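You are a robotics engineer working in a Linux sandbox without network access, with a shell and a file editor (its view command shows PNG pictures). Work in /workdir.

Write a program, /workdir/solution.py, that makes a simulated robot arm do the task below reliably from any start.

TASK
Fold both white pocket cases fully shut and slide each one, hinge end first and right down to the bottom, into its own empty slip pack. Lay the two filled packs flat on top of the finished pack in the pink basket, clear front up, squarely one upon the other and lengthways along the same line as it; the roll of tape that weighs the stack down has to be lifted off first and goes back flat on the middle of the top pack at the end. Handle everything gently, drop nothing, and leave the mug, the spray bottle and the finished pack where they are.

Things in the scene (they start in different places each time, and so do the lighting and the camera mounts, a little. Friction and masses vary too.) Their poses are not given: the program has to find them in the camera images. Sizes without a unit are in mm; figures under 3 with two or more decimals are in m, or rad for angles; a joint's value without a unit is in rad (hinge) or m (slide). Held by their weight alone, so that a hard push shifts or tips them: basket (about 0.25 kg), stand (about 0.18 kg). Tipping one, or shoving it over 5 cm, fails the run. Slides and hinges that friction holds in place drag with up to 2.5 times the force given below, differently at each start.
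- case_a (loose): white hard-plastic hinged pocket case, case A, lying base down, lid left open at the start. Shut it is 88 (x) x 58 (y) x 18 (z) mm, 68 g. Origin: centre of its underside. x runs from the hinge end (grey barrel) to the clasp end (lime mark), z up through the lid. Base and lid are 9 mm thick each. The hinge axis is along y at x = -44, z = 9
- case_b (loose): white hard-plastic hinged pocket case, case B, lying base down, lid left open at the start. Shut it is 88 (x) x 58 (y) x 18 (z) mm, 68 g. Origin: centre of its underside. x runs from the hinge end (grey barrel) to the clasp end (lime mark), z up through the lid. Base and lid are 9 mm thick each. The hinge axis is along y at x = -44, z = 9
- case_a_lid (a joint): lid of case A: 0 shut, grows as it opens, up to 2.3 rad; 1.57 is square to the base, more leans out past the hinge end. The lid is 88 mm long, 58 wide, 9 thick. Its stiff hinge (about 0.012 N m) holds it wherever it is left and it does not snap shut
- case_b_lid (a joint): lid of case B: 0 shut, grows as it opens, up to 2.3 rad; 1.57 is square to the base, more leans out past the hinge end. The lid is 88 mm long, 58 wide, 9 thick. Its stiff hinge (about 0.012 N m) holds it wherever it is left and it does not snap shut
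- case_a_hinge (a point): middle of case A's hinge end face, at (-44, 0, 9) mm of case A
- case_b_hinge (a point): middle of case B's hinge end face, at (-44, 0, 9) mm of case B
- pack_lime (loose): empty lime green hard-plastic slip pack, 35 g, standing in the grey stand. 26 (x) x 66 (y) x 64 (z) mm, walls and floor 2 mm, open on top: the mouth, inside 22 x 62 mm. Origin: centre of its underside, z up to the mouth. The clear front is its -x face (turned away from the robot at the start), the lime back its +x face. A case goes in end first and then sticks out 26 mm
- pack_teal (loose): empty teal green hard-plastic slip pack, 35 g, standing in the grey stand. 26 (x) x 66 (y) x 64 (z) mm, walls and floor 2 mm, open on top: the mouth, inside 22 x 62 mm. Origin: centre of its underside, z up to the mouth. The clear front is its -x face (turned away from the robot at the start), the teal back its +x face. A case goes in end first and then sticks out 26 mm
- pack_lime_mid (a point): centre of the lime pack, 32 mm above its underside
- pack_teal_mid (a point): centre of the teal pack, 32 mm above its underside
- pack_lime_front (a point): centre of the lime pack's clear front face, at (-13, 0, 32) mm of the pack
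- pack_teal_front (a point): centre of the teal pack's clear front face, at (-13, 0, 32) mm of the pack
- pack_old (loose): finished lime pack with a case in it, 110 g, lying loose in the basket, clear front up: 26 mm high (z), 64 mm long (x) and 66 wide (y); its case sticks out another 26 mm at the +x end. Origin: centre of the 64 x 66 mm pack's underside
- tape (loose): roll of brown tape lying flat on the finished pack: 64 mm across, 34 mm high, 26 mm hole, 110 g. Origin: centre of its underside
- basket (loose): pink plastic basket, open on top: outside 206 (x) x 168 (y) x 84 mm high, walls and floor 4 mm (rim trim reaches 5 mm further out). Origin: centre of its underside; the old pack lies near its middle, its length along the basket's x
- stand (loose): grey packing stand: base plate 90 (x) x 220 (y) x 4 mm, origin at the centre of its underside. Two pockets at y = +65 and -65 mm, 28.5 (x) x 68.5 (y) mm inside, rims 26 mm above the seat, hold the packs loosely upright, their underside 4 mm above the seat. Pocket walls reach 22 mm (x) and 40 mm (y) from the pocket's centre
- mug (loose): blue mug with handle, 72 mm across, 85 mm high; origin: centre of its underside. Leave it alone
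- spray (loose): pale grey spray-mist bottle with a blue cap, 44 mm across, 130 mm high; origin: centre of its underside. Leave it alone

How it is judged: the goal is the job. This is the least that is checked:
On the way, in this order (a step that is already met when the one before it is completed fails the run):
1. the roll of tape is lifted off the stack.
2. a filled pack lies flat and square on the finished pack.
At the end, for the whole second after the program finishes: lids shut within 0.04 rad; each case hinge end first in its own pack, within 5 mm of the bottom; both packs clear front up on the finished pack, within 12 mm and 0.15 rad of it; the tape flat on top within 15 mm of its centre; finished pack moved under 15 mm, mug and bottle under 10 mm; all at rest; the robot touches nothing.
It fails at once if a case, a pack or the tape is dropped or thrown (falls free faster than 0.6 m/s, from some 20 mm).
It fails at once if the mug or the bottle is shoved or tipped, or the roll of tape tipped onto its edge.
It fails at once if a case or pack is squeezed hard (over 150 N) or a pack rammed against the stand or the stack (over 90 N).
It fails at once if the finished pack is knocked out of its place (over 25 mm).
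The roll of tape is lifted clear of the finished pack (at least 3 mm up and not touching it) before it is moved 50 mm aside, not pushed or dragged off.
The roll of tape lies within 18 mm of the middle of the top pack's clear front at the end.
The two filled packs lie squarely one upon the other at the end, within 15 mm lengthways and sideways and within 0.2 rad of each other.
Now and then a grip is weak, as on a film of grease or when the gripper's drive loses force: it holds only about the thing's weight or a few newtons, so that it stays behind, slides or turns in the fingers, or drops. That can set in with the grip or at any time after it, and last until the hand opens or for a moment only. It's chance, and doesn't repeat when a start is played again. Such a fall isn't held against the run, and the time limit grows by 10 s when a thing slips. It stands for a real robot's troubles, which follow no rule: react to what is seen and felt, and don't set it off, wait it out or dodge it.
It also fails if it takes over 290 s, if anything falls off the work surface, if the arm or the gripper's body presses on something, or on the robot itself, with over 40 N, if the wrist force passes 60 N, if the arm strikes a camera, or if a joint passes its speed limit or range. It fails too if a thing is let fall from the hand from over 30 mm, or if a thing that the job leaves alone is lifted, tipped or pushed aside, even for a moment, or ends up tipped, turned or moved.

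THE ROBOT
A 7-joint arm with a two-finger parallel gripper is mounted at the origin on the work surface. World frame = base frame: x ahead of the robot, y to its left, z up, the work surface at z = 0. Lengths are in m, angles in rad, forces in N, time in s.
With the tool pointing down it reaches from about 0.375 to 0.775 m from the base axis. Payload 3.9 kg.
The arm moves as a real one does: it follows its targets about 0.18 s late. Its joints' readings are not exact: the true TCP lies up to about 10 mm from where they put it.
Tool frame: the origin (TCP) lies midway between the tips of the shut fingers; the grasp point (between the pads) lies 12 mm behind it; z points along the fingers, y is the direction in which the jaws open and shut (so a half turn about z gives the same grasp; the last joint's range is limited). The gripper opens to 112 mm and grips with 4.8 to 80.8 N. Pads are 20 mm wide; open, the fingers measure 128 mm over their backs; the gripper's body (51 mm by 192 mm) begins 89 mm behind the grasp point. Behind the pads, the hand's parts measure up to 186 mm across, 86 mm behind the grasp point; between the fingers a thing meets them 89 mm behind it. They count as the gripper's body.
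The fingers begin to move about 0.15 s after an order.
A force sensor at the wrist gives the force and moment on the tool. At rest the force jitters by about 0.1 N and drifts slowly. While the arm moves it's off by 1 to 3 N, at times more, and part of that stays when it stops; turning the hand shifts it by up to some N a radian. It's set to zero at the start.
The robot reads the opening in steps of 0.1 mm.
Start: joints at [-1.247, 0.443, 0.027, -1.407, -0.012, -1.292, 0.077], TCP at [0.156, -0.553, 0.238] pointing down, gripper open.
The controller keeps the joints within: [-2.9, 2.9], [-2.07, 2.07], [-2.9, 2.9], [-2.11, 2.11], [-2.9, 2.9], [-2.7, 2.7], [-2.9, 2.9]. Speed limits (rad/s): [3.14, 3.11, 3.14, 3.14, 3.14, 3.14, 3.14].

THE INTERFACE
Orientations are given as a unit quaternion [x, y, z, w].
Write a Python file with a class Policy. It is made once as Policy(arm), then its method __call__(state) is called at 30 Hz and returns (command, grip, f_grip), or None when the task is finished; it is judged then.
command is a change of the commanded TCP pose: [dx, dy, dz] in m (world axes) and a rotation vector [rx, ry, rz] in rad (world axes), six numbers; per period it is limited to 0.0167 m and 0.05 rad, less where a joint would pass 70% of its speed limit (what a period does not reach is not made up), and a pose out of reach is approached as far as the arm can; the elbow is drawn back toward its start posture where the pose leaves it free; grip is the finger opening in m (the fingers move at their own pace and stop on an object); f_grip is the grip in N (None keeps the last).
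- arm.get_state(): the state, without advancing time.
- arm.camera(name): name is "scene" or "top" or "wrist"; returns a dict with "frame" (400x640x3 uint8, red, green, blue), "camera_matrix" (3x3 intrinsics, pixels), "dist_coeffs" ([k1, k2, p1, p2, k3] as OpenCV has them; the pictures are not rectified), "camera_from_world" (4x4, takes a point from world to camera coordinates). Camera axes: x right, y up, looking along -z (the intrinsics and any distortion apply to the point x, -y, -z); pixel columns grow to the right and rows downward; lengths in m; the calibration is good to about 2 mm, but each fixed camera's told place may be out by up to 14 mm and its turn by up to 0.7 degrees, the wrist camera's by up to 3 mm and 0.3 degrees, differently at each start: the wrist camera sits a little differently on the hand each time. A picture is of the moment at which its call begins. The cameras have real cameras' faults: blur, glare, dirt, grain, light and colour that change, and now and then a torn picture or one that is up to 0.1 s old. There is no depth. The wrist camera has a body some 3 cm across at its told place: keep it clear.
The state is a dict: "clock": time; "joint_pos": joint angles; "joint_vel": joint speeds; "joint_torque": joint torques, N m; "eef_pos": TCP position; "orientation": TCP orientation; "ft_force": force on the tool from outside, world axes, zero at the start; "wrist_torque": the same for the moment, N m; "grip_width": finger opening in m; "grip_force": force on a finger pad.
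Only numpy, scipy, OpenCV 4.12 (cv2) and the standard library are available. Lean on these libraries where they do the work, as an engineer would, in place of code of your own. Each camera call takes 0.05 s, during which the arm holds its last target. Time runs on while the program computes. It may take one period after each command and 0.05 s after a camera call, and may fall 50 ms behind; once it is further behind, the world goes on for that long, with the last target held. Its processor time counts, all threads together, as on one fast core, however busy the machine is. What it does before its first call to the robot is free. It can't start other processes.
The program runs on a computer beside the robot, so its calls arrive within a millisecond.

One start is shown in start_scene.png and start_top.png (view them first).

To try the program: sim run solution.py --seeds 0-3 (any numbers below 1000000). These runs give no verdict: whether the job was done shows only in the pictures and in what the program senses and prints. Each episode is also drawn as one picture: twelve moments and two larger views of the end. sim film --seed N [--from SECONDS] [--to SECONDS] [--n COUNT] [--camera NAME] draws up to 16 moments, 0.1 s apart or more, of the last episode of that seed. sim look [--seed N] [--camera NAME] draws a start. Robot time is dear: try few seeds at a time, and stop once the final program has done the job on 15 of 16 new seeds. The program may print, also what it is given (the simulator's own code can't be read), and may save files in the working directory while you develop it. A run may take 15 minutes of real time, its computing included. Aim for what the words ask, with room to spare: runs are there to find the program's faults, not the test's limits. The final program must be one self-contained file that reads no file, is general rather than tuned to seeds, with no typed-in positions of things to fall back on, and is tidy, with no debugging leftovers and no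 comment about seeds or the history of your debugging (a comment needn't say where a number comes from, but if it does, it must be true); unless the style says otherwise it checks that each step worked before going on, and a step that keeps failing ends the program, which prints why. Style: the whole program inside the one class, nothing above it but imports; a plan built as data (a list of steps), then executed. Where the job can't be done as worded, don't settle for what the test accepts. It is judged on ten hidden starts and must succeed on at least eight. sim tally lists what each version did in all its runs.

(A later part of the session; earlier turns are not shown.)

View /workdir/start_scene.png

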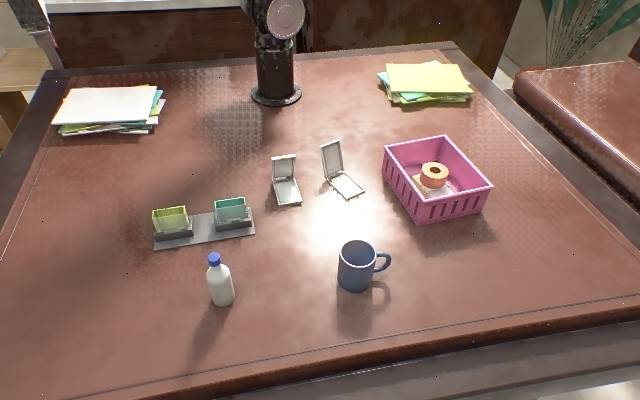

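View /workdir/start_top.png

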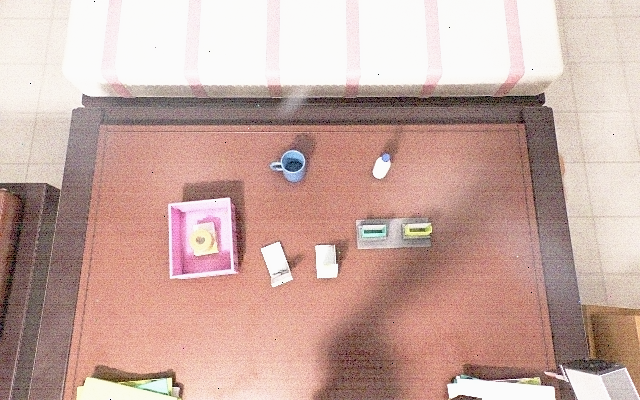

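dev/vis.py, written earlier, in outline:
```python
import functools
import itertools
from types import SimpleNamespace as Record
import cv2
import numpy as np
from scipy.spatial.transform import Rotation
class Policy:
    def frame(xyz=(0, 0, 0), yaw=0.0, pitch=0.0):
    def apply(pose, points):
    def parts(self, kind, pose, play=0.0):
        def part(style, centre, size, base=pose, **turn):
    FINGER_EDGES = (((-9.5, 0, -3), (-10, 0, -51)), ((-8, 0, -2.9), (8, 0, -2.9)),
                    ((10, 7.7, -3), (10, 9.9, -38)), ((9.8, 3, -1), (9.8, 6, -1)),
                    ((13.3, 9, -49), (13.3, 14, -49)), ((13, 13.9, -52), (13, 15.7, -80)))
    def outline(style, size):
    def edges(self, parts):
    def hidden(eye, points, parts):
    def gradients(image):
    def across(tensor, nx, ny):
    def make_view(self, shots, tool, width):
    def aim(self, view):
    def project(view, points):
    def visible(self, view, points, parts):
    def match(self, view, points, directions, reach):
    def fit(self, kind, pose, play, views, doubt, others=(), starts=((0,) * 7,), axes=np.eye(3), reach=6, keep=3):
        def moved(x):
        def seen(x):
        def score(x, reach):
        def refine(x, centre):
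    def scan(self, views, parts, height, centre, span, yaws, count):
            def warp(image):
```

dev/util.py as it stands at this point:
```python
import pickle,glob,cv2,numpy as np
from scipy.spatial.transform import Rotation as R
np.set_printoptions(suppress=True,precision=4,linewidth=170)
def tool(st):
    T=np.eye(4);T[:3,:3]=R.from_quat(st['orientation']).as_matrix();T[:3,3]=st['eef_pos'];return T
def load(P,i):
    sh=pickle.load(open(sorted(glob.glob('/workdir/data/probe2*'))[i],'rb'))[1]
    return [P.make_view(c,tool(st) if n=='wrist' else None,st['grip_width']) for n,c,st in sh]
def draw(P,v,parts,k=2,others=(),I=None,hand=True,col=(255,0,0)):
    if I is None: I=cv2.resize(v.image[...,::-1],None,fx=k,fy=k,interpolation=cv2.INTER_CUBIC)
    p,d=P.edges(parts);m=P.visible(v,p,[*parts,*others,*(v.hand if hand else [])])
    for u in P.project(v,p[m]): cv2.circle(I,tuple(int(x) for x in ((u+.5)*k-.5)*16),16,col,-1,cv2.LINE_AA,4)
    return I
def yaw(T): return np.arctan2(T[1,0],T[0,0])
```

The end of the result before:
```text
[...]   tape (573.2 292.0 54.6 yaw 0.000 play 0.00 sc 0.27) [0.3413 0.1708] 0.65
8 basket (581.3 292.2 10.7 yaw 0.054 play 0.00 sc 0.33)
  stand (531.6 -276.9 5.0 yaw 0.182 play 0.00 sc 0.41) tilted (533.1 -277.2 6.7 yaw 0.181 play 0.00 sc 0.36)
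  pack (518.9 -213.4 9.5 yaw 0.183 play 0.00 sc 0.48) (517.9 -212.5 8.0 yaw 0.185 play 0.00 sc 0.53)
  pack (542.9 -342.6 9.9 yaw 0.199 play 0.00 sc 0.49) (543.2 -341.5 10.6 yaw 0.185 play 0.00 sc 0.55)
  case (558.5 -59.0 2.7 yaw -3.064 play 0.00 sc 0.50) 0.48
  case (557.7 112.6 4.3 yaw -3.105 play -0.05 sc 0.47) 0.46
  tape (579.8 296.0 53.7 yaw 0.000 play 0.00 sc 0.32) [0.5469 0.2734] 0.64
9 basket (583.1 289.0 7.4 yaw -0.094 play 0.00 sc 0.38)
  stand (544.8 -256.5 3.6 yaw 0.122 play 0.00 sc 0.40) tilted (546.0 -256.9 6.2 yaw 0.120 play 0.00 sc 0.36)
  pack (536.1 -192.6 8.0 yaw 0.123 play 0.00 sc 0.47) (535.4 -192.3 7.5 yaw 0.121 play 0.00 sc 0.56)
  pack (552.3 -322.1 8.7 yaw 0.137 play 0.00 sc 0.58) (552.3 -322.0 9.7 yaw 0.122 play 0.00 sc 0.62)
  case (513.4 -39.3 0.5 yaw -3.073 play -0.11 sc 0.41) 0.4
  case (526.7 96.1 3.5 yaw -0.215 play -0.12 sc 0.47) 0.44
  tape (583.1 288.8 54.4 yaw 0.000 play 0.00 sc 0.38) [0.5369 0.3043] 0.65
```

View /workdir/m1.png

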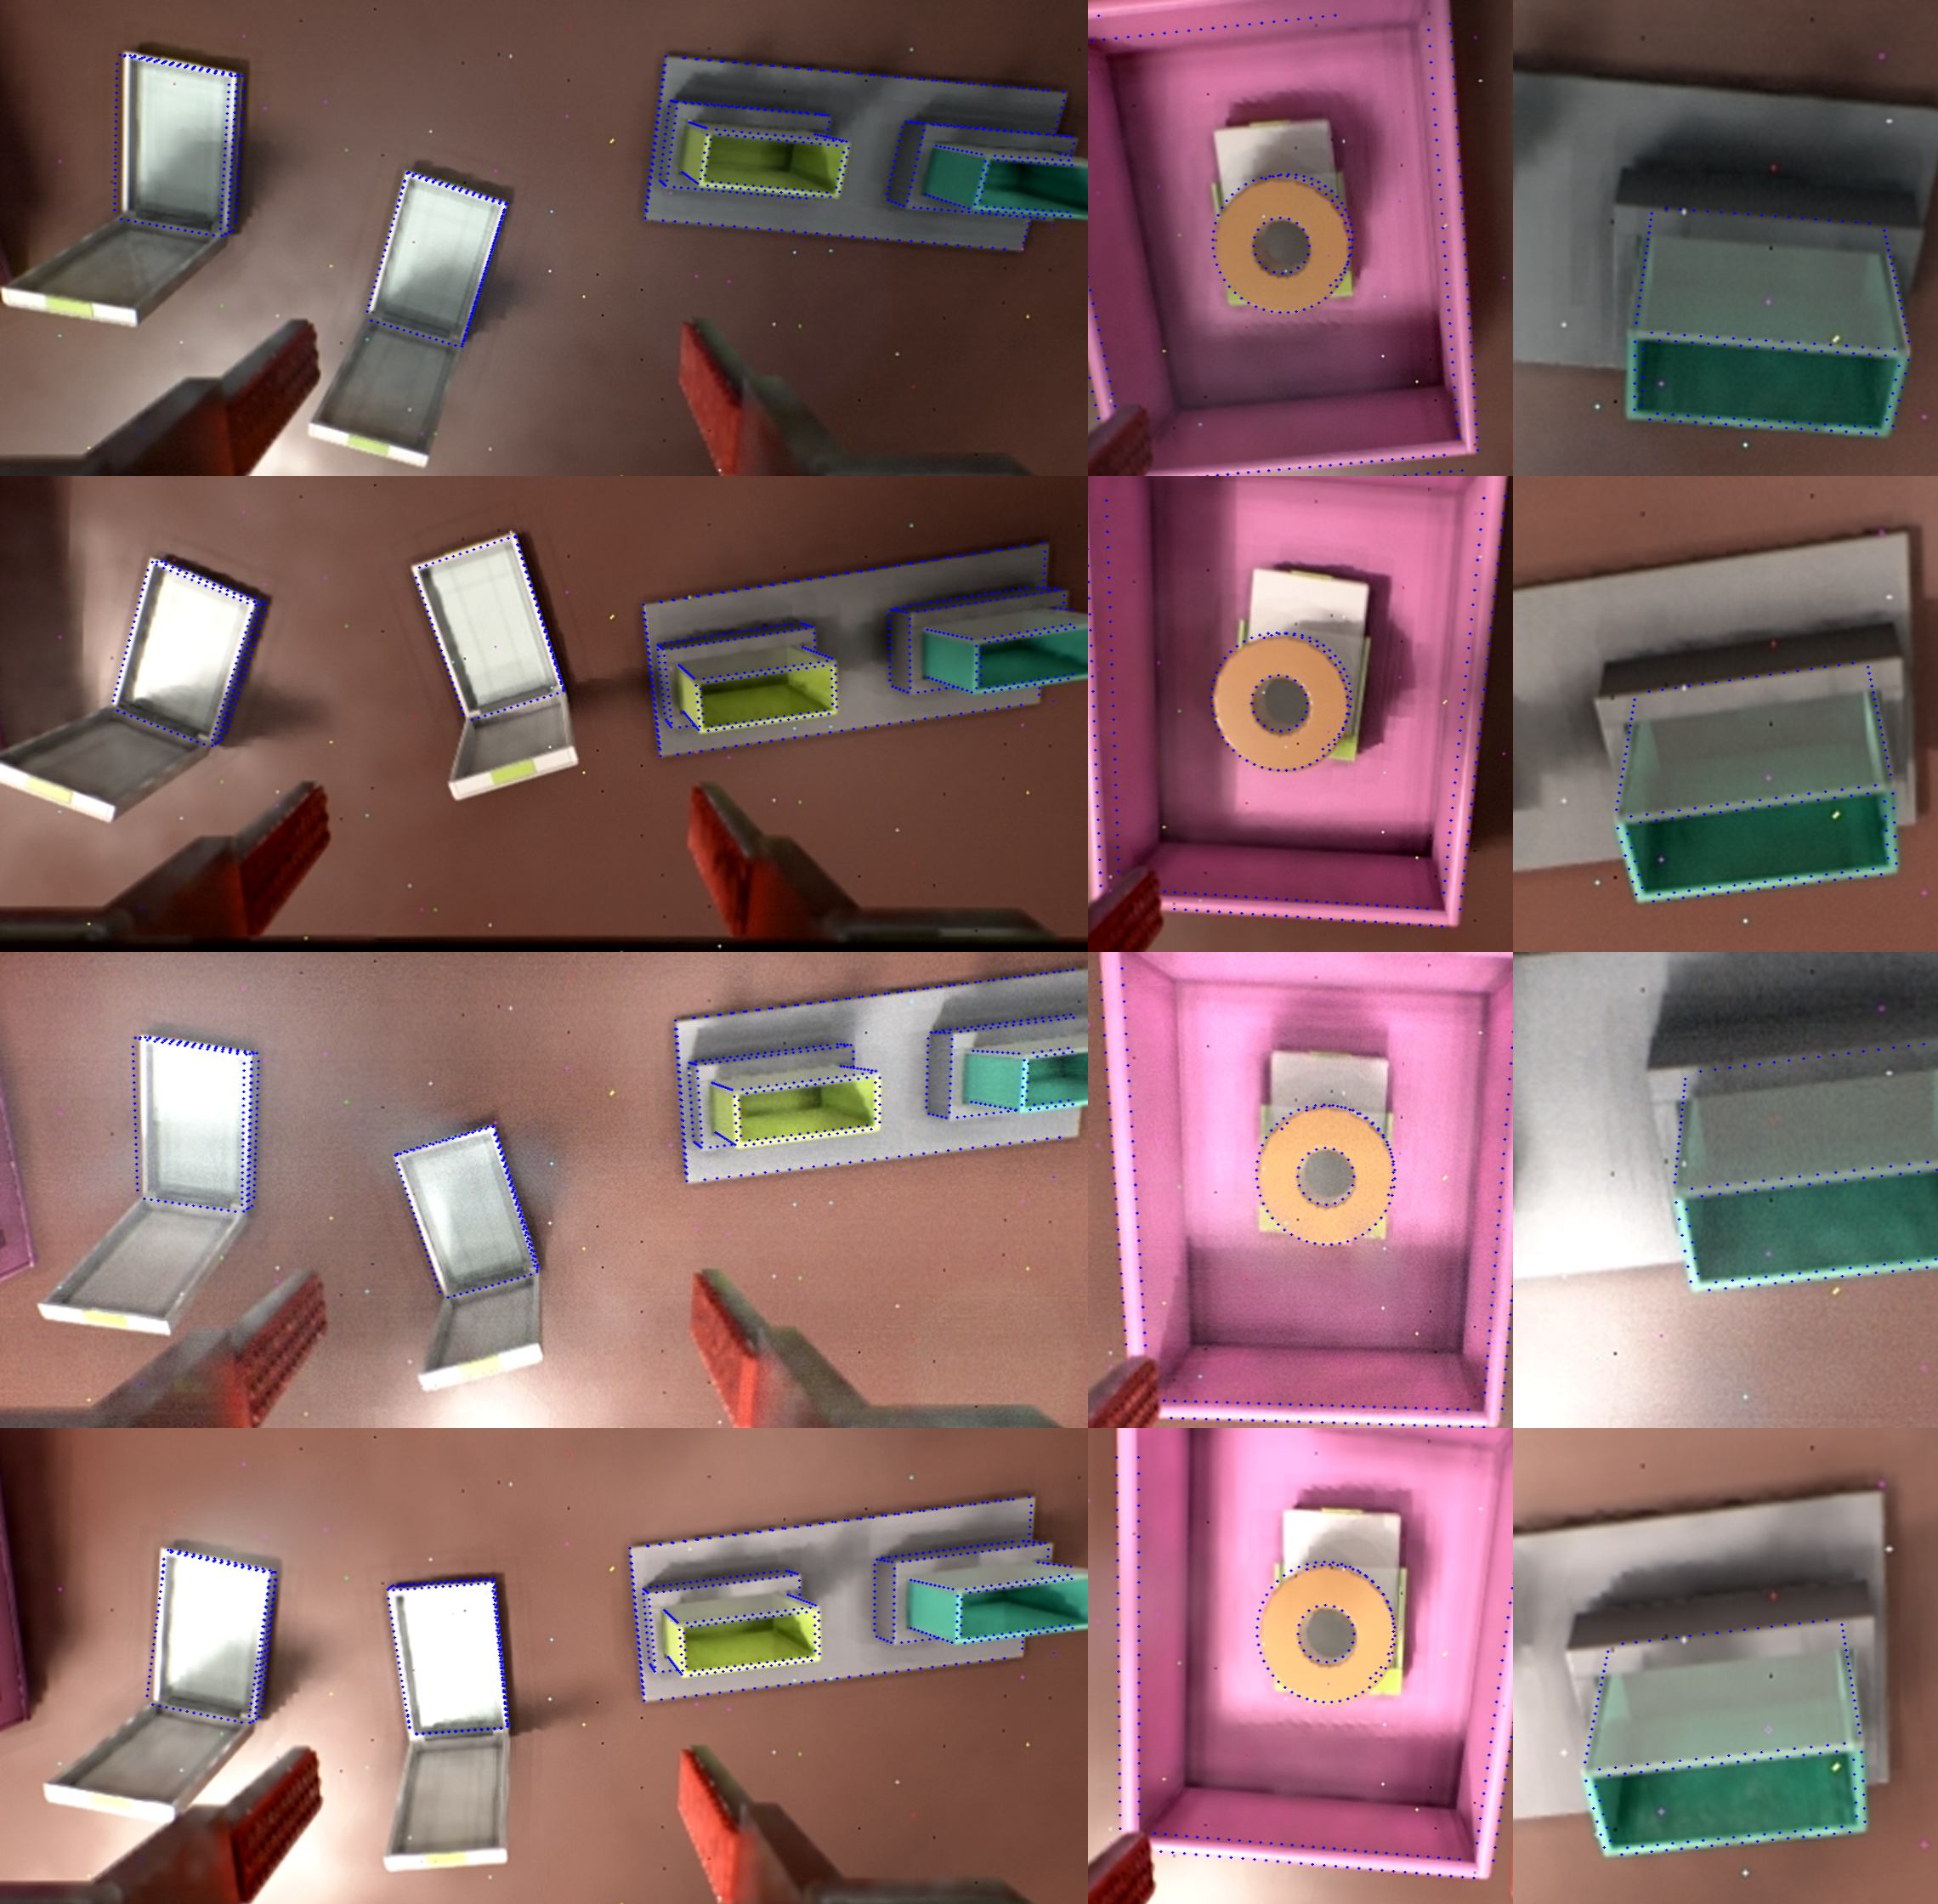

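```bash
cd /workdir; cat > dev/ik.py <<'EOF'
import numpy as np
from scipy.spatial.transform import Rotation as R
from scipy.optimize import least_squares
np.set_printoptions(suppress=True,precision=2,linewidth=150)
sg=(1,1,1,-1,1,-1,1)
def fk(q):
    r=np.eye(3);o=[]
    for i in range(7):
        r=r@R.from_rotvec(np.array([0,i%2,1-i%2])*q[i]*sg[i]).as_matrix();o.append(r)
    e=np.array([0,0,.2766])+o[1]@[0,.0764,.4656];w=e+o[3]@[0,-.0687,.3869];p=w+o[5]@[0,-.0463,.3514]
    return p,o[6]@np.diag([-1,-1,1]),e,w
def ik(p,yaw,t,q=None):
    q=np.array([np.arctan2(p[1],p[0]),.5,.1,-1.5,0,-1.1,np.arctan2(p[1],p[0])])
    for u in np.linspace(0,1,6)[1:]:
        G=R.from_euler('ZYX',[yaw*u,t*u,np.pi]).as_matrix()
        def f(q):
            a,b,_,_=fk(q);return np.r_[a-p,R.from_matrix(b@G.T).as_rotvec()*.3,(q[2]-.1)*.01]
        s=least_squares(f,q);q=s.x
    return q,np.abs(s.fun[:6]).max(),fk(q)[3]
if __name__=='__main__':
    d=np.radians
    for p in ([.40,0,.005],[.43,0,.005],[.38,-.2,.005],[.40,0,.08],[.38,0,.1]):print('vert',p,*ik(np.array(p),0,0))
    for p in ([.58,-.345,.05],[.58,-.345,.17],[.52,-.19,.05]):
        for t in (25,30,35):print('stand',p,t,*ik(np.array(p),.1,d(t)))
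    for p in ([.40,-.15,.008],[.42,-.05,.008],[.36,-.3,.008],[.4,-.4,.008],[.5,-.05,.008]):
        for y in (45,60,75,90,105):print('side',p,y,*ik(np.array(p),d(y),d(-62)))
EOF
python3 dev/ik.py
```

```text
vert [0.4, 0, 0.005] [ 0.02  0.44  0.1  -2.19 -0.09 -0.51  0.18] 5.2443641608210245e-09 [0.39 0.05 0.36]
vert [0.43, 0, 0.005] [ 0.01  0.48  0.1  -2.11 -0.09 -0.55  0.17] 1.322679184061204e-09 [0.42 0.05 0.36]
vert [0.38, -0.2, 0.005] [-0.47  0.48  0.1  -2.11 -0.09 -0.55 -0.31] 1.3588919390780663e-09 [ 0.39 -0.16  0.36]
vert [0.4, 0, 0.08] [ 0.01  0.29  0.1  -2.13 -0.04 -0.73  0.14] 7.606512641977758e-12 [0.39 0.05 0.43]
vert [0.38, 0, 0.1] [ 0.02  0.22  0.1  -2.16 -0.03 -0.77  0.14] 1.90729376736698e-12 [0.37 0.05 0.45]
stand [0.58, -0.345, 0.05] 25 [-0.41  1.13  0.1  -0.73 -0.28 -1.68 -0.43] 2.3926693959452905e-10 [ 0.74 -0.29  0.36]
stand [0.58, -0.345, 0.05] 30 [-0.39  1.23  0.1  -0.56 -0.32 -1.83 -0.44] 1.9456432465148055e-08 [ 0.77 -0.28  0.34]
stand [0.58, -0.345, 0.05] 35 [-0.36  1.37  0.1  -0.3  -0.37 -2.03 -0.49] 6.628163906619022e-09 [ 0.79 -0.28  0.33]
stand [0.58, -0.345, 0.17] 25 [-0.4   1.06  0.1  -0.56 -0.28 -1.92 -0.48] 2.9330063933130646e-09 [ 0.74 -0.29  0.48]
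stand [0.58, -0.345, 0.17] 30 [-0.38  1.19  0.1  -0.32 -0.35 -2.09 -0.52] 1.8656176603570884e-10 [ 0.77 -0.29  0.46]
stand [0.58, -0.345, 0.17] 35 [-0.39  1.27  0.49 -0.16 -0.78 -2.26 -0.56] 0.004444745655166726 [ 0.79 -0.28  0.44]
stand [0.52, -0.19, 0.05] 25 [-0.26  0.87  0.1  -1.28 -0.19 -1.43 -0.21] 7.577272143066693e-13 [ 0.67 -0.13  0.36]
stand [0.52, -0.19, 0.05] 30 [-0.24  0.93  0.1  -1.18 -0.21 -1.54 -0.2 ] 3.180677943248611e-12 [ 0.7  -0.13  0.35]
stand [0.52, -0.19, 0.05] 35 [-0.23  1.    0.1  -1.08 -0.23 -1.66 -0.2 ] 1.2035483720751472e-11 [ 0.72 -0.12  0.33]
side [0.4, -0.15, 0.008] 45 [-1.17  0.9   0.1  -2.03  1.12 -1.09 -2.88] 5.10702591327572e-14 [ 0.22 -0.4   0.18]
side [0.4, -0.15, 0.008] 60 [-1.07  0.93  0.1  -1.84  0.9  -1.22 -2.75] 3.6165515027164474e-14 [ 0.29 -0.43  0.19]
side [0.4, -0.15, 0.008] 75 [-0.97  0.98  0.1  -1.65  0.74 -1.37 -2.69] 2.0011770018868447e-14 [ 0.36 -0.45  0.19]
side [0.4, -0.15, 0.008] 90 [-0.87  1.04  0.1  -1.48  0.6  -1.52 -2.68] 9.298117831235686e-15 [ 0.44 -0.45  0.19]
side [0.4, -0.15, 0.008] 105 [-0.76  1.1   0.1  -1.32  0.47 -1.67 -2.7 ] 8.382183835919932e-15 [ 0.52 -0.43  0.19]
side [0.42, -0.05, 0.008] 45 [-1.01  0.9   0.1  -2.21  1.38 -1.01 -3.09] 7.027850523755319e-13 [ 0.23 -0.3   0.18]
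side [0.42, -0.05, 0.008] 60 [-0.93  0.9   0.1  -2.02  1.1  -1.1  -2.88] 2.543104615781999e-13 [ 0.31 -0.34  0.18]
side [0.42, -0.05, 0.008] 75 [-0.83  0.94  0.1  -1.83  0.89 -1.23 -2.75] 9.366118991493977e-14 [ 0.38 -0.35  0.19]
side [0.42, -0.05, 0.008] 90 [-0.73  0.99  0.1  -1.65  0.72 -1.38 -2.69] 3.276545701424993e-14 [ 0.46 -0.35  0.19]
side [0.42, -0.05, 0.008] 105 [-0.62  1.04  0.1  -1.48  0.58 -1.53 -2.68] 3.7470027081099033e-14 [ 0.54 -0.33  0.19]
side [0.36, -0.3, 0.008] 45 [-1.34  0.97  0.1  -1.68  0.87 -1.29 -2.66] 3.164135620181696e-15 [ 0.18 -0.54  0.19]
side [0.36, -0.3, 0.008] 60 [-1.24  1.04  0.1  -1.49  0.71 -1.46 -2.62] 4.107825191113079e-15 [ 0.25 -0.58  0.19]
side [0.36, -0.3, 0.008] 75 [-1.15  1.11  0.1  -1.3   0.58 -1.63 -2.62] 4.163336342344337e-15 [ 0.32 -0.6   0.19]
side [0.36, -0.3, 0.008] 90 [-1.04  1.18  0.1  -1.12  0.46 -1.79 -2.66] 4.496403249731884e-15 [ 0.4  -0.6   0.19]
side [0.36, -0.3, 0.008] 105 [-0.93  1.24  0.1  -0.97  0.33 -1.93 -2.74] 9.992007221626409e-16 [ 0.48 -0.58  0.19]
side [0.4, -0.4, 0.008] 45 [-1.31  1.09  0.1  -1.34  0.84 -1.44 -2.47] 3.774758283725532e-15 [ 0.22 -0.64  0.2 ]
side [0.4, -0.4, 0.008] 60 [-1.23  1.18  0.1  -1.08  0.7  -1.65 -2.45] 2.1815882433884326e-14 [ 0.28 -0.67  0.2 ]
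side [0.4, -0.4, 0.008] 75 [-1.14  1.3   0.1  -0.81  0.59 -1.88 -2.46] 3.93574062229618e-13 [ 0.36 -0.7   0.2 ]
side [0.4, -0.4, 0.008] 90 [-1.04  1.43  0.1  -0.51  0.5  -2.12 -2.5 ] 2.0346663243131502e-10 [ 0.44 -0.7   0.2 ]
side [0.4, -0.4, 0.008] 105 [-0.93  1.67  0.1   0.04  0.45 -2.48 -2.5 ] 0.0006316253774531488 [ 0.51 -0.68  0.2 ]
side [0.5, -0.05, 0.008] 45 [-0.85  0.9   0.1  -2.07  1.46 -1.01 -2.94] 1.9360901770681949e-13 [ 0.32 -0.3   0.18]
side [0.5, -0.05, 0.008] 60 [-0.8   0.93  0.1  -1.87  1.16 -1.12 -2.74] 2.2566670754287088e-13 [ 0.39 -0.33  0.19]
side [0.5, -0.05, 0.008] 75 [-0.73  0.98  0.1  -1.66  0.93 -1.27 -2.62] 2.1478652190154435e-13 [ 0.46 -0.35  0.19]
side [0.5, -0.05, 0.008] 90 [-0.65  1.05  0.1  -1.44  0.76 -1.45 -2.57] 1.6699142069143136e-13 [ 0.54 -0.35  0.2 ]
side [0.5, -0.05, 0.008] 105 [-0.55  1.13  0.1  -1.23  0.63 -1.63 -2.56] 2.4724666758402236e-13 [ 0.61 -0.33  0.2 ]
```

```bash
cd /workdir; cat > dev/ik2.py <<'EOF'
import sys; sys.path.insert(0,'dev')
from ik import *
d=np.radians
for y in (-120,-105,-90,-75,-60,60,75,90,105,120):
    print(y,*['r%.2f q4 %.2f q5 %.2f q7 %.2f |'%(r,*ik(np.array([r,0,.01]),d(y),d(-65))[0][[3,4,6]]) for r in (.45,.5,.55,.6,.65)])
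from vis import *; from util import *
P=Policy();ims=[]
for i in range(10):
    V=load(P,i);row=[]
    for v in V[:2]:
        A=np.array([[0,-.003,1.0],[-.003,0,.75],[0,0,.0],[0,0,1]])
        I=cv2.warpPerspective(v.image[...,::-1],v.projection@A,(500,340),flags=cv2.WARP_INVERSE_MAP|1)
        for k in range(11):
            for j in range(-7,8): cv2.circle(I,(int((.75-j*.1)/.003),int((1-k*.1)/.003)),1,(0,255,255) if k!=5 and j!=0 else (255,0,0),-1)
        row.append(I)
    ims.append(np.hstack(row))
cv2.imwrite('m1.png',np.vstack([np.hstack(ims[k:k+2]) for k in range(0,10,2)]))
EOF
python3 dev/ik2.py
```

View /workdir/m1.png

```text
-120 r0.45 q4 -1.39 q5 -0.58 q7 2.88 | r0.50 q4 -1.21 q5 -0.62 q7 2.80 | r0.55 q4 -0.99 q5 -0.67 q7 2.70 | r0.60 q4 -0.70 q5 -0.73 q7 2.57 | r0.65 q4 -0.16 q5 -1.11 q7 2.29 |
-105 r0.45 q4 -1.60 q5 -0.72 q7 2.89 | r0.50 q4 -1.45 q5 -0.76 q7 2.80 | r0.55 q4 -1.27 q5 -0.79 q7 2.71 | r0.60 q4 -1.07 q5 -0.83 q7 2.60 | r0.65 q4 -0.81 q5 -0.88 q7 2.47 |
-90 r0.45 q4 -1.82 q5 -0.88 q7 2.94 | r0.50 q4 -1.69 q5 -0.92 q7 2.85 | r0.55 q4 -1.55 q5 -0.95 q7 2.76 | r0.60 q4 -1.39 q5 -0.98 q7 2.66 | r0.65 q4 -1.20 q5 -1.01 q7 2.56 |
-75 r0.45 q4 -2.04 q5 -1.10 q7 3.05 | r0.50 q4 -1.72 q5 -4.30 q7 5.89 | r0.55 q4 -1.81 q5 -1.17 q7 2.86 | r0.60 q4 -1.68 q5 -1.19 q7 2.77 | r0.65 q4 -1.53 q5 -1.21 q7 2.66 |
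-60 r0.45 q4 -2.27 q5 4.90 q7 -3.06 | r0.50 q4 -2.17 q5 -1.43 q7 3.12 | r0.55 q4 -2.06 q5 -1.46 q7 3.02 | r0.60 q4 -1.94 q5 -1.48 q7 2.92 | r0.65 q4 -1.81 q5 -1.49 q7 2.81 |
60 r0.45 q4 -2.04 q5 1.23 q7 -2.94 | r0.50 q4 -1.94 q5 1.27 q7 -2.84 | r0.55 q4 -1.83 q5 1.28 q7 -2.74 | r0.60 q4 -1.71 q5 1.29 q7 -2.64 | r0.65 q4 -1.58 q5 1.29 q7 -2.53 |
75 r0.45 q4 -1.84 q5 1.00 q7 -2.77 | r0.50 q4 -1.72 q5 1.02 q7 -2.68 | r0.55 q4 -1.60 q5 1.04 q7 -2.59 | r0.60 q4 -1.46 q5 1.05 q7 -2.50 | r0.65 q4 -1.31 q5 1.05 q7 -2.40 |
90 r0.45 q4 -1.64 q5 0.82 q7 -2.68 | r0.50 q4 -1.51 q5 0.84 q7 -2.60 | r0.55 q4 -1.36 q5 0.86 q7 -2.51 | r0.60 q4 -1.20 q5 0.87 q7 -2.42 | r0.65 q4 -1.01 q5 0.89 q7 -2.31 |
105 r0.45 q4 -1.45 q5 0.67 q7 -2.65 | r0.50 q4 -1.29 q5 0.69 q7 -2.57 | r0.55 q4 -1.11 q5 0.72 q7 -2.48 | r0.60 q4 -0.90 q5 0.75 q7 -2.37 | r0.65 q4 -0.63 q5 0.79 q7 -2.25 |
120 r0.45 q4 -1.26 q5 0.54 q7 -2.66 | r0.50 q4 -1.07 q5 0.57 q7 -2.58 | r0.55 q4 -0.85 q5 0.61 q7 -2.48 | r0.60 q4 -0.54 q5 0.67 q7 -2.35 | r0.65 q4 0.09 q5 0.90 q7 -2.05 |
```

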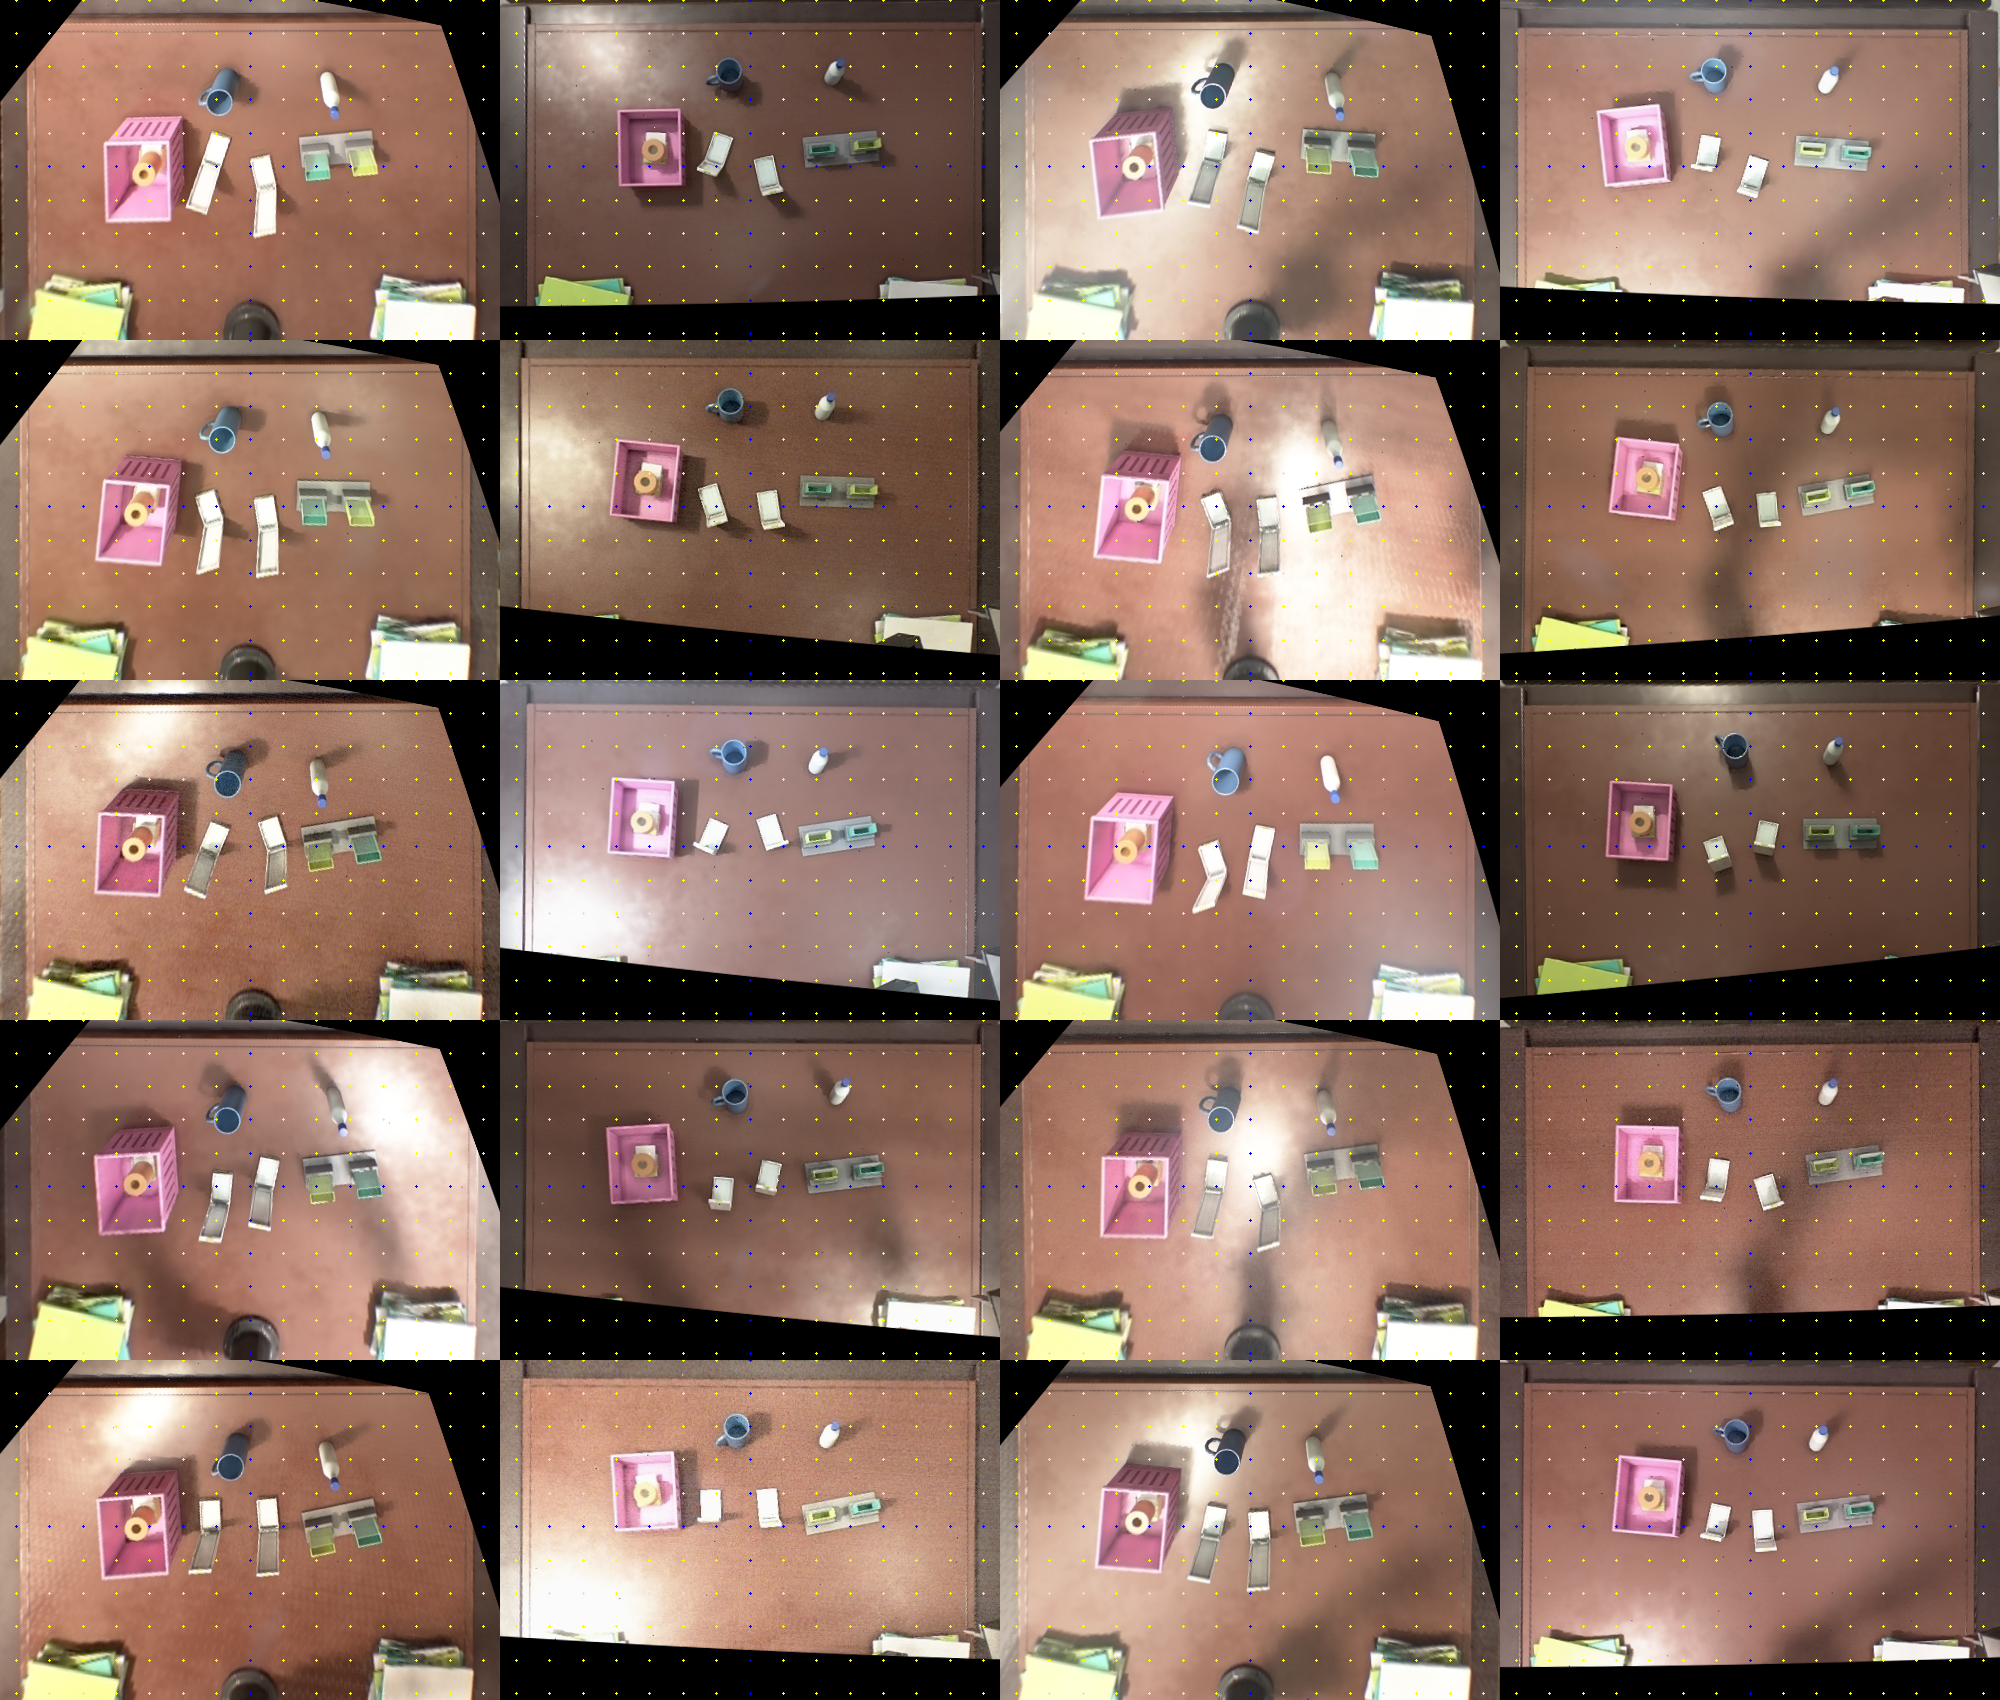

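```bash
cd /workdir; cat > dev/probe3.py <<'EOF'
import numpy as np, cv2, pickle, time
from scipy.spatial.transform import Rotation as R
def rot(p): return R.from_euler('ZYX',[p[3],p[4],np.pi])
class Policy:
    def __init__(s, arm):
        s.arm=arm; s.g=s.run(); s.log=[]; s.grip=0.08; s.p=None; s.tag=''
    def __call__(s, st):
        s.st=st
        if s.p is None:
            s.p=np.r_[st['eef_pos'],R.from_quat(st['orientation']).as_euler('ZYX')[0],0]
        s.log.append((dict(st), s.p.copy(), s.tag))
        try: c=next(s.g)
        except StopIteration:
            pickle.dump(s.log,open('/workdir/data/probe3_%d.pkl'%time.time_ns(),'wb')); return None
        return c, s.grip, 20
    def send(s,p):
        c=np.r_[p[:3]-s.p[:3],(rot(p)*rot(s.p).inv()).as_rotvec()]; s.p=p.copy(); return c
    def move(s,p,w=15):
        p=np.array(p,float); p0=s.p.copy(); d=p-p0
        T=max(np.linalg.norm(d[:3])/.2,np.linalg.norm(d[3:])/.75,0.5); n=int(T*30)
        for i in range(1,n+1):
            u=i/n; u=u**3*(10-15*u+6*u*u)
            yield s.send(p0+d*u)
        for i in range(w): yield np.zeros(6)
    def touch(s,v,tag):
        s.tag=tag; f0=s.st['ft_force'][2]
        while s.st['ft_force'][2]-f0<4 and s.p[2]>-.02: yield s.send(s.p-[0,0,v/30,0,0])
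        print(tag,'contact',s.st['eef_pos'],s.p)
        for i in range(15): yield np.zeros(6)
        s.tag=''
    def run(s):
        np.set_printoptions(suppress=True,precision=4,linewidth=150)
        yield from s.move([.39,-.33,.1,0,0],0)
        s.tag='settle'; yield from s.move([.39,-.33,.025,0,0],45)
        yield from s.touch(.015,'v15')
        yield from s.move([.39,-.33,.06,0,0],0)
        yield from s.move([.39,-.33,.06,1.13,-1.134],0)
        yield from s.move([.39,-.33,.035,1.13,-1.134])
        print(s.st['joint_pos'])
        yield from s.touch(.025,'side25')
        yield from s.move([.39,-.33,.1,1.13,-1.134],0)
        yield from s.move([.42,-.25,.15,0,.436],0)
        s.tag='stand'; yield from s.move([.55,-.33,.15,0,.436],40)
        s.tag='step'; yield from s.move([.551,-.331,.15,0,.436],25)
        yield from s.move([.55,-.33,.15,0,.436],25)
        s.tag='desc'
        for i in range(60): yield s.send(s.p-[0,0,.02/30,0,0])
EOF
sim run dev/probe3.py --seeds 1-2; cat > dev/v4.py <<'EOF'
import pickle,glob,numpy as np
np.set_printoptions(suppress=True,precision=2,linewidth=150)
L=pickle.load(open(sorted(glob.glob('data/probe3*'))[-1],'rb'))
for i,(st,p,tag) in enumerate(L):
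    if tag and i%(2 if tag in('v15','side25') else 4)==0: print(tag,round(st['clock'],2),'z %.2f'%(st['eef_pos'][2]*1000),(st['eef_pos']-p[:3])*1000,st['ft_force'])
EOF
python3 dev/v4.py
```

```text
seed 1: ran (22.07 s)
  peaks (forces smoothed over 0.04 s; joint_speed as a share of its limit): {'wrist_N': 31.78, 'joint_speed': 0.69}
  printed:
    v15 contact [ 0.3901 -0.3304  0.0058] [ 0.39   -0.33    0.0025  0.      0.    ]
    [-1.4502  1.0771  0.5394 -1.3725  0.4209 -1.4876 -2.3143]
    side25 contact [ 0.3898 -0.3299  0.0131] [ 0.39   -0.33    0.0075  1.13   -1.134 ]
seed 2: ran (22.07 s)
  peaks (forces smoothed over 0.04 s; joint_speed as a share of its limit): {'wrist_N': 31.78, 'joint_speed': 0.69}
  printed:
    v15 contact [ 0.3901 -0.3304  0.0058] [ 0.39   -0.33    0.0025  0.      0.    ]
    [-1.4502  1.077   0.5394 -1.3726  0.4209 -1.4876 -2.3143]
    side25 contact [ 0.3898 -0.3299  0.0131] [ 0.39   -0.33    0.0075  1.13   -1.134 ]
seed 1 drawn, picture: /workdir/pics/film_13_1.png
seed 2 drawn, picture: /workdir/pics/film_13_2.png
2 run
settle 1.87 z 101.41 [ 0.75 -0.02 10.55] [0.26 1.8  0.93]
settle 2.0 z 93.57 [ 1.24 -2.21 35.75] [0.47 1.26 1.37]
settle 2.13 z 67.55 [ 1.79 -1.09 38.21] [-0.57  2.58  0.05]
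settle 2.27 z 39.33 [ 0.61  0.51 14.33] [ 1.09  1.39 -0.71]
settle 2.4 z 27.91 [-0.16  0.38  2.91] [ 0.51  1.28 -0.17]
settle 2.53 z 26.46 [-0.52 -0.9   1.46] [0.27 1.48 0.06]
settle 2.67 z 25.77 [-1.27  0.12  0.77] [0.43 1.4  0.31]
settle 2.8 z 25.09 [-1.99  0.88  0.09] [0.18 1.52 0.02]
settle 2.93 z 25.35 [-0.98  0.25  0.35] [0.2  1.31 0.14]
settle 3.07 z 25.49 [-0.44 -0.07  0.49] [0.24 1.34 0.07]
settle 3.2 z 25.55 [-0.17 -0.23  0.55] [ 0.47  1.46 -0.05]
settle 3.33 z 25.59 [-0.   -0.32  0.59] [ 0.3   1.42 -0.01]
settle 3.47 z 25.61 [ 0.1  -0.38  0.61] [0.35 1.43 0.14]
settle 3.6 z 25.62 [ 0.17 -0.43  0.62] [ 0.4   1.5  -0.08]
settle 3.73 z 25.63 [ 0.23 -0.47  0.63] [ 0.34  1.49 -0.02]
v15 3.8 z 25.63 [ 0.26 -0.49  1.63] [0.46 1.52 0.  ]
v15 3.87 z 25.46 [ 0.17 -0.44  2.46] [ 0.32  1.5  -0.1 ]
v15 3.93 z 24.92 [-0.17 -0.22  2.92] [ 0.13  1.47 -0.21]
v15 4.0 z 24.08 [-0.25 -0.17  3.08] [ 0.26  1.48 -0.07]
v15 4.07 z 23.11 [-0.15 -0.22  3.11] [0.49 1.67 0.1 ]
v15 4.13 z 22.11 [-0.12 -0.24  3.11] [ 0.5   1.44 -0.02]
v15 4.2 z 21.10 [-0.09 -0.25  3.1 ] [0.37 1.2  0.08]
v15 4.27 z 20.11 [-0.06 -0.27  3.11] [0.59 1.27 0.12]
v15 4.33 z 19.12 [-0.03 -0.29  3.12] [0.27 1.32 0.27]
v15 4.4 z 18.13 [-0.01 -0.3   3.13] [0.23 1.46 0.33]
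v15 4.47 z 17.14 [ 0.   -0.31  3.14] [ 0.39  1.35 -0.04]
v15 4.53 z 16.15 [ 0.02 -0.32  3.15] [0.54 1.35 0.12]
v15 4.6 z 15.15 [ 0.02 -0.33  3.15] [0.62 1.23 0.26]
v15 4.67 z 14.15 [ 0.03 -0.34  3.15] [ 0.5   1.15 -0.03]
v15 4.73 z 13.16 [ 0.04 -0.34  3.16] [0.51 1.4  0.26]
v15 4.8 z 12.16 [ 0.04 -0.34  3.16] [0.49 1.46 0.33]
v15 4.87 z 11.16 [ 0.04 -0.34  3.16] [0.61 1.39 0.25]
v15 4.93 z 10.16 [ 0.05 -0.34  3.16] [0.26 1.26 0.12]
v15 5.0 z 9.16 [ 0.04 -0.35  3.16] [0.21 1.06 0.3 ]
v15 5.07 z 8.16 [ 0.05 -0.35  3.16] [0.23 1.24 0.16]
v15 5.13 z 7.16 [ 0.04 -0.34  3.16] [0.65 1.46 0.27]
v15 5.2 z 6.16 [ 0.05 -0.34  3.16] [0.35 1.47 0.26]
v15 5.27 z 5.69 [ 0.08 -0.4   3.19] [-2.58  8.16 22.08]
v15 5.33 z 5.66 [ 0.08 -0.41  3.16] [-2.9   8.82 25.41]
v15 5.4 z 5.64 [ 0.09 -0.42  3.14] [-3.41  9.41 28.3 ]
v15 5.47 z 5.62 [ 0.1  -0.42  3.12] [-3.6   9.77 29.24]
v15 5.53 z 5.62 [ 0.1  -0.42  3.12] [-3.6   9.87 29.77]
v15 5.6 z 5.62 [ 0.11 -0.43  3.12] [-3.8  10.04 29.95]
v15 5.67 z 5.62 [ 0.11 -0.42  3.12] [-3.95 10.09 30.18]
v15 5.73 z 5.61 [ 0.12 -0.42  3.11] [-3.97 10.27 30.38]
side25 9.4 z 34.60 [ 0.42 -0.6   0.44] [-1.23  0.93  0.39]
side25 9.47 z 34.30 [ 0.57 -0.76  1.8 ] [-1.13  0.97  0.5 ]
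side25 9.53 z 33.92 [ 0.66 -1.05  3.08] [-1.26  0.94  0.53]
side25 9.6 z 33.41 [ 0.65 -1.34  4.24] [-1.17  1.12  0.88]
side25 9.67 z 32.36 [ 0.48 -1.22  4.86] [-0.87  0.68  0.77]
side25 9.73 z 30.78 [ 0.33 -1.01  4.95] [-0.93  0.8   0.79]
side25 9.8 z 29.08 [ 0.19 -0.74  4.91] [-1.22  0.5   1.14]
side25 9.87 z 27.41 [ 0.06 -0.51  4.91] [-0.89  0.73  0.6 ]
side25 9.93 z 25.79 [-0.06 -0.31  4.96] [-1.    0.86  0.4 ]
side25 10.0 z 24.23 [-0.18 -0.14  5.06] [-0.87  0.91  0.4 ]
side25 10.07 z 22.69 [-0.3   0.01  5.19] [-0.74  0.83  0.55]
side25 10.13 z 21.18 [-0.42  0.16  5.34] [-0.84  0.7   0.74]
side25 10.2 z 19.66 [-0.55  0.3   5.5 ] [-0.86  0.9   0.95]
side25 10.27 z 18.16 [-0.68  0.45  5.66] [-0.76  0.52  0.86]
side25 10.33 z 16.31 [-0.52  0.28  5.47] [-0.78  0.53  0.5 ]
side25 10.4 z 14.44 [-0.36  0.09  5.28] [-0.89  0.76  0.47]
side25 10.47 z 13.15 [-0.17  0.13  5.65] [-3.96 -0.66  8.53]
side25 10.53 z 12.75 [-0.07  0.12  5.25] [-8.27 -1.75 18.3 ]
side25 10.6 z 12.66 [-0.11  0.11  5.16] [-8.52 -2.06 21.67]
side25 10.67 z 12.62 [-0.12  0.1   5.12] [-8.99 -2.2  23.33]
side25 10.73 z 12.60 [-0.12  0.1   5.1 ] [-9.01 -2.2  23.87]
side25 10.8 z 12.60 [-0.12  0.09  5.1 ] [-9.09 -2.14 24.14]
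side25 10.87 z 12.59 [-0.12  0.1   5.09] [-9.13 -2.21 24.36]
side25 10.93 z 12.59 [-0.12  0.1   5.09] [-9.11 -2.35 24.59]
stand 14.13 z 149.81 [-4.86 -1.6  -0.19] [ 0.6   1.43 -0.54]
stand 14.27 z 150.31 [-23.63   9.88   0.31] [-1.13  1.   -0.15]
stand 14.4 z 151.46 [-44.43  26.92   1.46] [-0.52  2.77  0.33]
stand 14.53 z 152.20 [-49.32  31.25   2.2 ] [-0.29  2.43 -0.84]
stand 14.67 z 150.87 [-32.08  21.16   0.87] [ 2.11  0.82 -0.08]
stand 14.8 z 147.83 [-9.96  7.41 -2.17] [ 2.38  0.44 -0.64]
stand 14.93 z 147.09 [-2.11  2.11 -2.91] [ 0.82  1.2  -0.72]
stand 15.07 z 149.02 [-0.66  0.03 -0.98] [ 0.69  1.36 -0.19]
stand 15.2 z 149.87 [-0.67 -1.36 -0.13] [ 0.58  1.17 -0.7 ]
stand 15.33 z 149.75 [-0.91 -2.12 -0.25] [ 0.65  1.29 -0.59]
stand 15.47 z 148.95 [-1.13 -2.33 -1.05] [ 0.69  1.28 -0.49]
stand 15.6 z 148.75 [-1.17 -2.42 -1.25] [ 0.66  1.29 -0.52]
stand 15.73 z 148.71 [-1.14 -2.45 -1.29] [ 0.69  1.44 -0.56]
stand 15.87 z 148.68 [-1.09 -2.46 -1.32] [ 0.56  1.27 -0.58]
stand 16.0 z 148.66 [-1.04 -2.46 -1.34] [ 0.56  1.29 -0.55]
step 16.13 z 148.63 [-1.02 -2.48 -1.37] [ 0.45  1.36 -0.51]
step 16.27 z 148.61 [-1.2  -2.28 -1.39] [ 0.48  1.4  -0.48]
step 16.4 z 148.69 [-1.84 -1.81 -1.31] [ 0.31  1.42 -0.66]
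step 16.53 z 149.26 [-1.55 -2.01 -0.74] [ 0.49  1.48 -0.39]
step 16.67 z 148.85 [-1.27 -2.29 -1.15] [ 0.54  1.36 -0.41]
step 16.8 z 148.70 [-1.18 -2.39 -1.3 ] [ 0.48  1.4  -0.41]
step 16.93 z 148.73 [-1.14 -2.42 -1.27] [ 0.55  1.46 -0.37]
step 17.07 z 148.72 [-1.12 -2.42 -1.28] [ 0.42  1.41 -0.44]
step 17.2 z 148.69 [-1.1  -2.43 -1.31] [ 0.51  1.45 -0.39]
step 17.33 z 148.68 [-1.07 -2.44 -1.32] [ 0.39  1.47 -0.38]
step 17.47 z 148.67 [-1.06 -2.45 -1.33] [ 0.5   1.48 -0.36]
step 17.6 z 148.65 [-0.83 -2.66 -1.35] [ 0.52  1.46 -0.29]
step 17.73 z 148.65 [-0.34 -3.12 -1.35] [ 0.51  1.51 -0.33]
step 17.87 z 148.62 [-0.09 -3.41 -1.38] [0.94 1.43 0.06]
step 18.0 z 147.61 [-1.46 -2.76 -2.39] [ 0.49  1.43 -0.4 ]
step 18.13 z 147.00 [-2.21 -2.41 -3.  ] [ 0.59  1.47 -0.32]
step 18.27 z 146.62 [-1.95 -2.5  -3.38] [ 0.81  1.22 -0.48]
step 18.4 z 147.75 [-1.64 -2.64 -2.25] [ 0.88  1.21 -0.36]
step 18.53 z 148.54 [-1.43 -2.73 -1.46] [ 0.47  1.34 -0.21]
step 18.67 z 148.77 [-1.37 -2.75 -1.23] [ 0.65  1.26 -0.53]
desc 18.8 z 148.82 [-1.35 -2.76 -0.51] [ 0.66  1.27 -0.54]
desc 18.93 z 148.39 [-1.25 -2.78  1.72] [ 0.69  1.13 -0.2 ]
desc 19.07 z 147.05 [-1.06 -2.79  3.05] [ 0.52  1.09 -0.56]
desc 19.2 z 145.45 [-0.82 -2.82  4.12] [ 0.49  1.21 -0.3 ]
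desc 19.33 z 143.83 [-0.54 -2.86  5.16] [ 0.69  1.22 -0.29]
desc 19.47 z 141.52 [-0.35 -2.85  5.52] [ 0.53  1.12 -0.1 ]
desc 19.6 z 137.19 [-0.62 -2.62  3.86] [ 0.48  1.19 -0.12]
desc 19.73 z 133.36 [-0.77 -2.44  2.69] [ 0.49  1.14 -0.41]
desc 19.87 z 130.14 [-0.64 -1.94  2.14] [ 0.75  1.17 -0.5 ]
desc 20.0 z 127.30 [-0.55 -1.73  1.97] [ 0.55  1.32 -0.35]
desc 20.13 z 124.54 [-0.44 -1.53  1.87] [ 0.4   1.57 -0.2 ]
desc 20.27 z 122.01 [-0.86 -2.12  2.01] [ 0.96  1.58 -0.49]
desc 20.4 z 119.42 [-1.06 -2.41  2.09] [ 0.52  1.32 -0.53]
desc 20.53 z 116.77 [-1.14 -2.5   2.1 ] [ 0.8   1.48 -0.05]
desc 20.67 z 114.11 [-1.19 -2.58  2.11] [ 0.51  1.21 -0.2 ]
```

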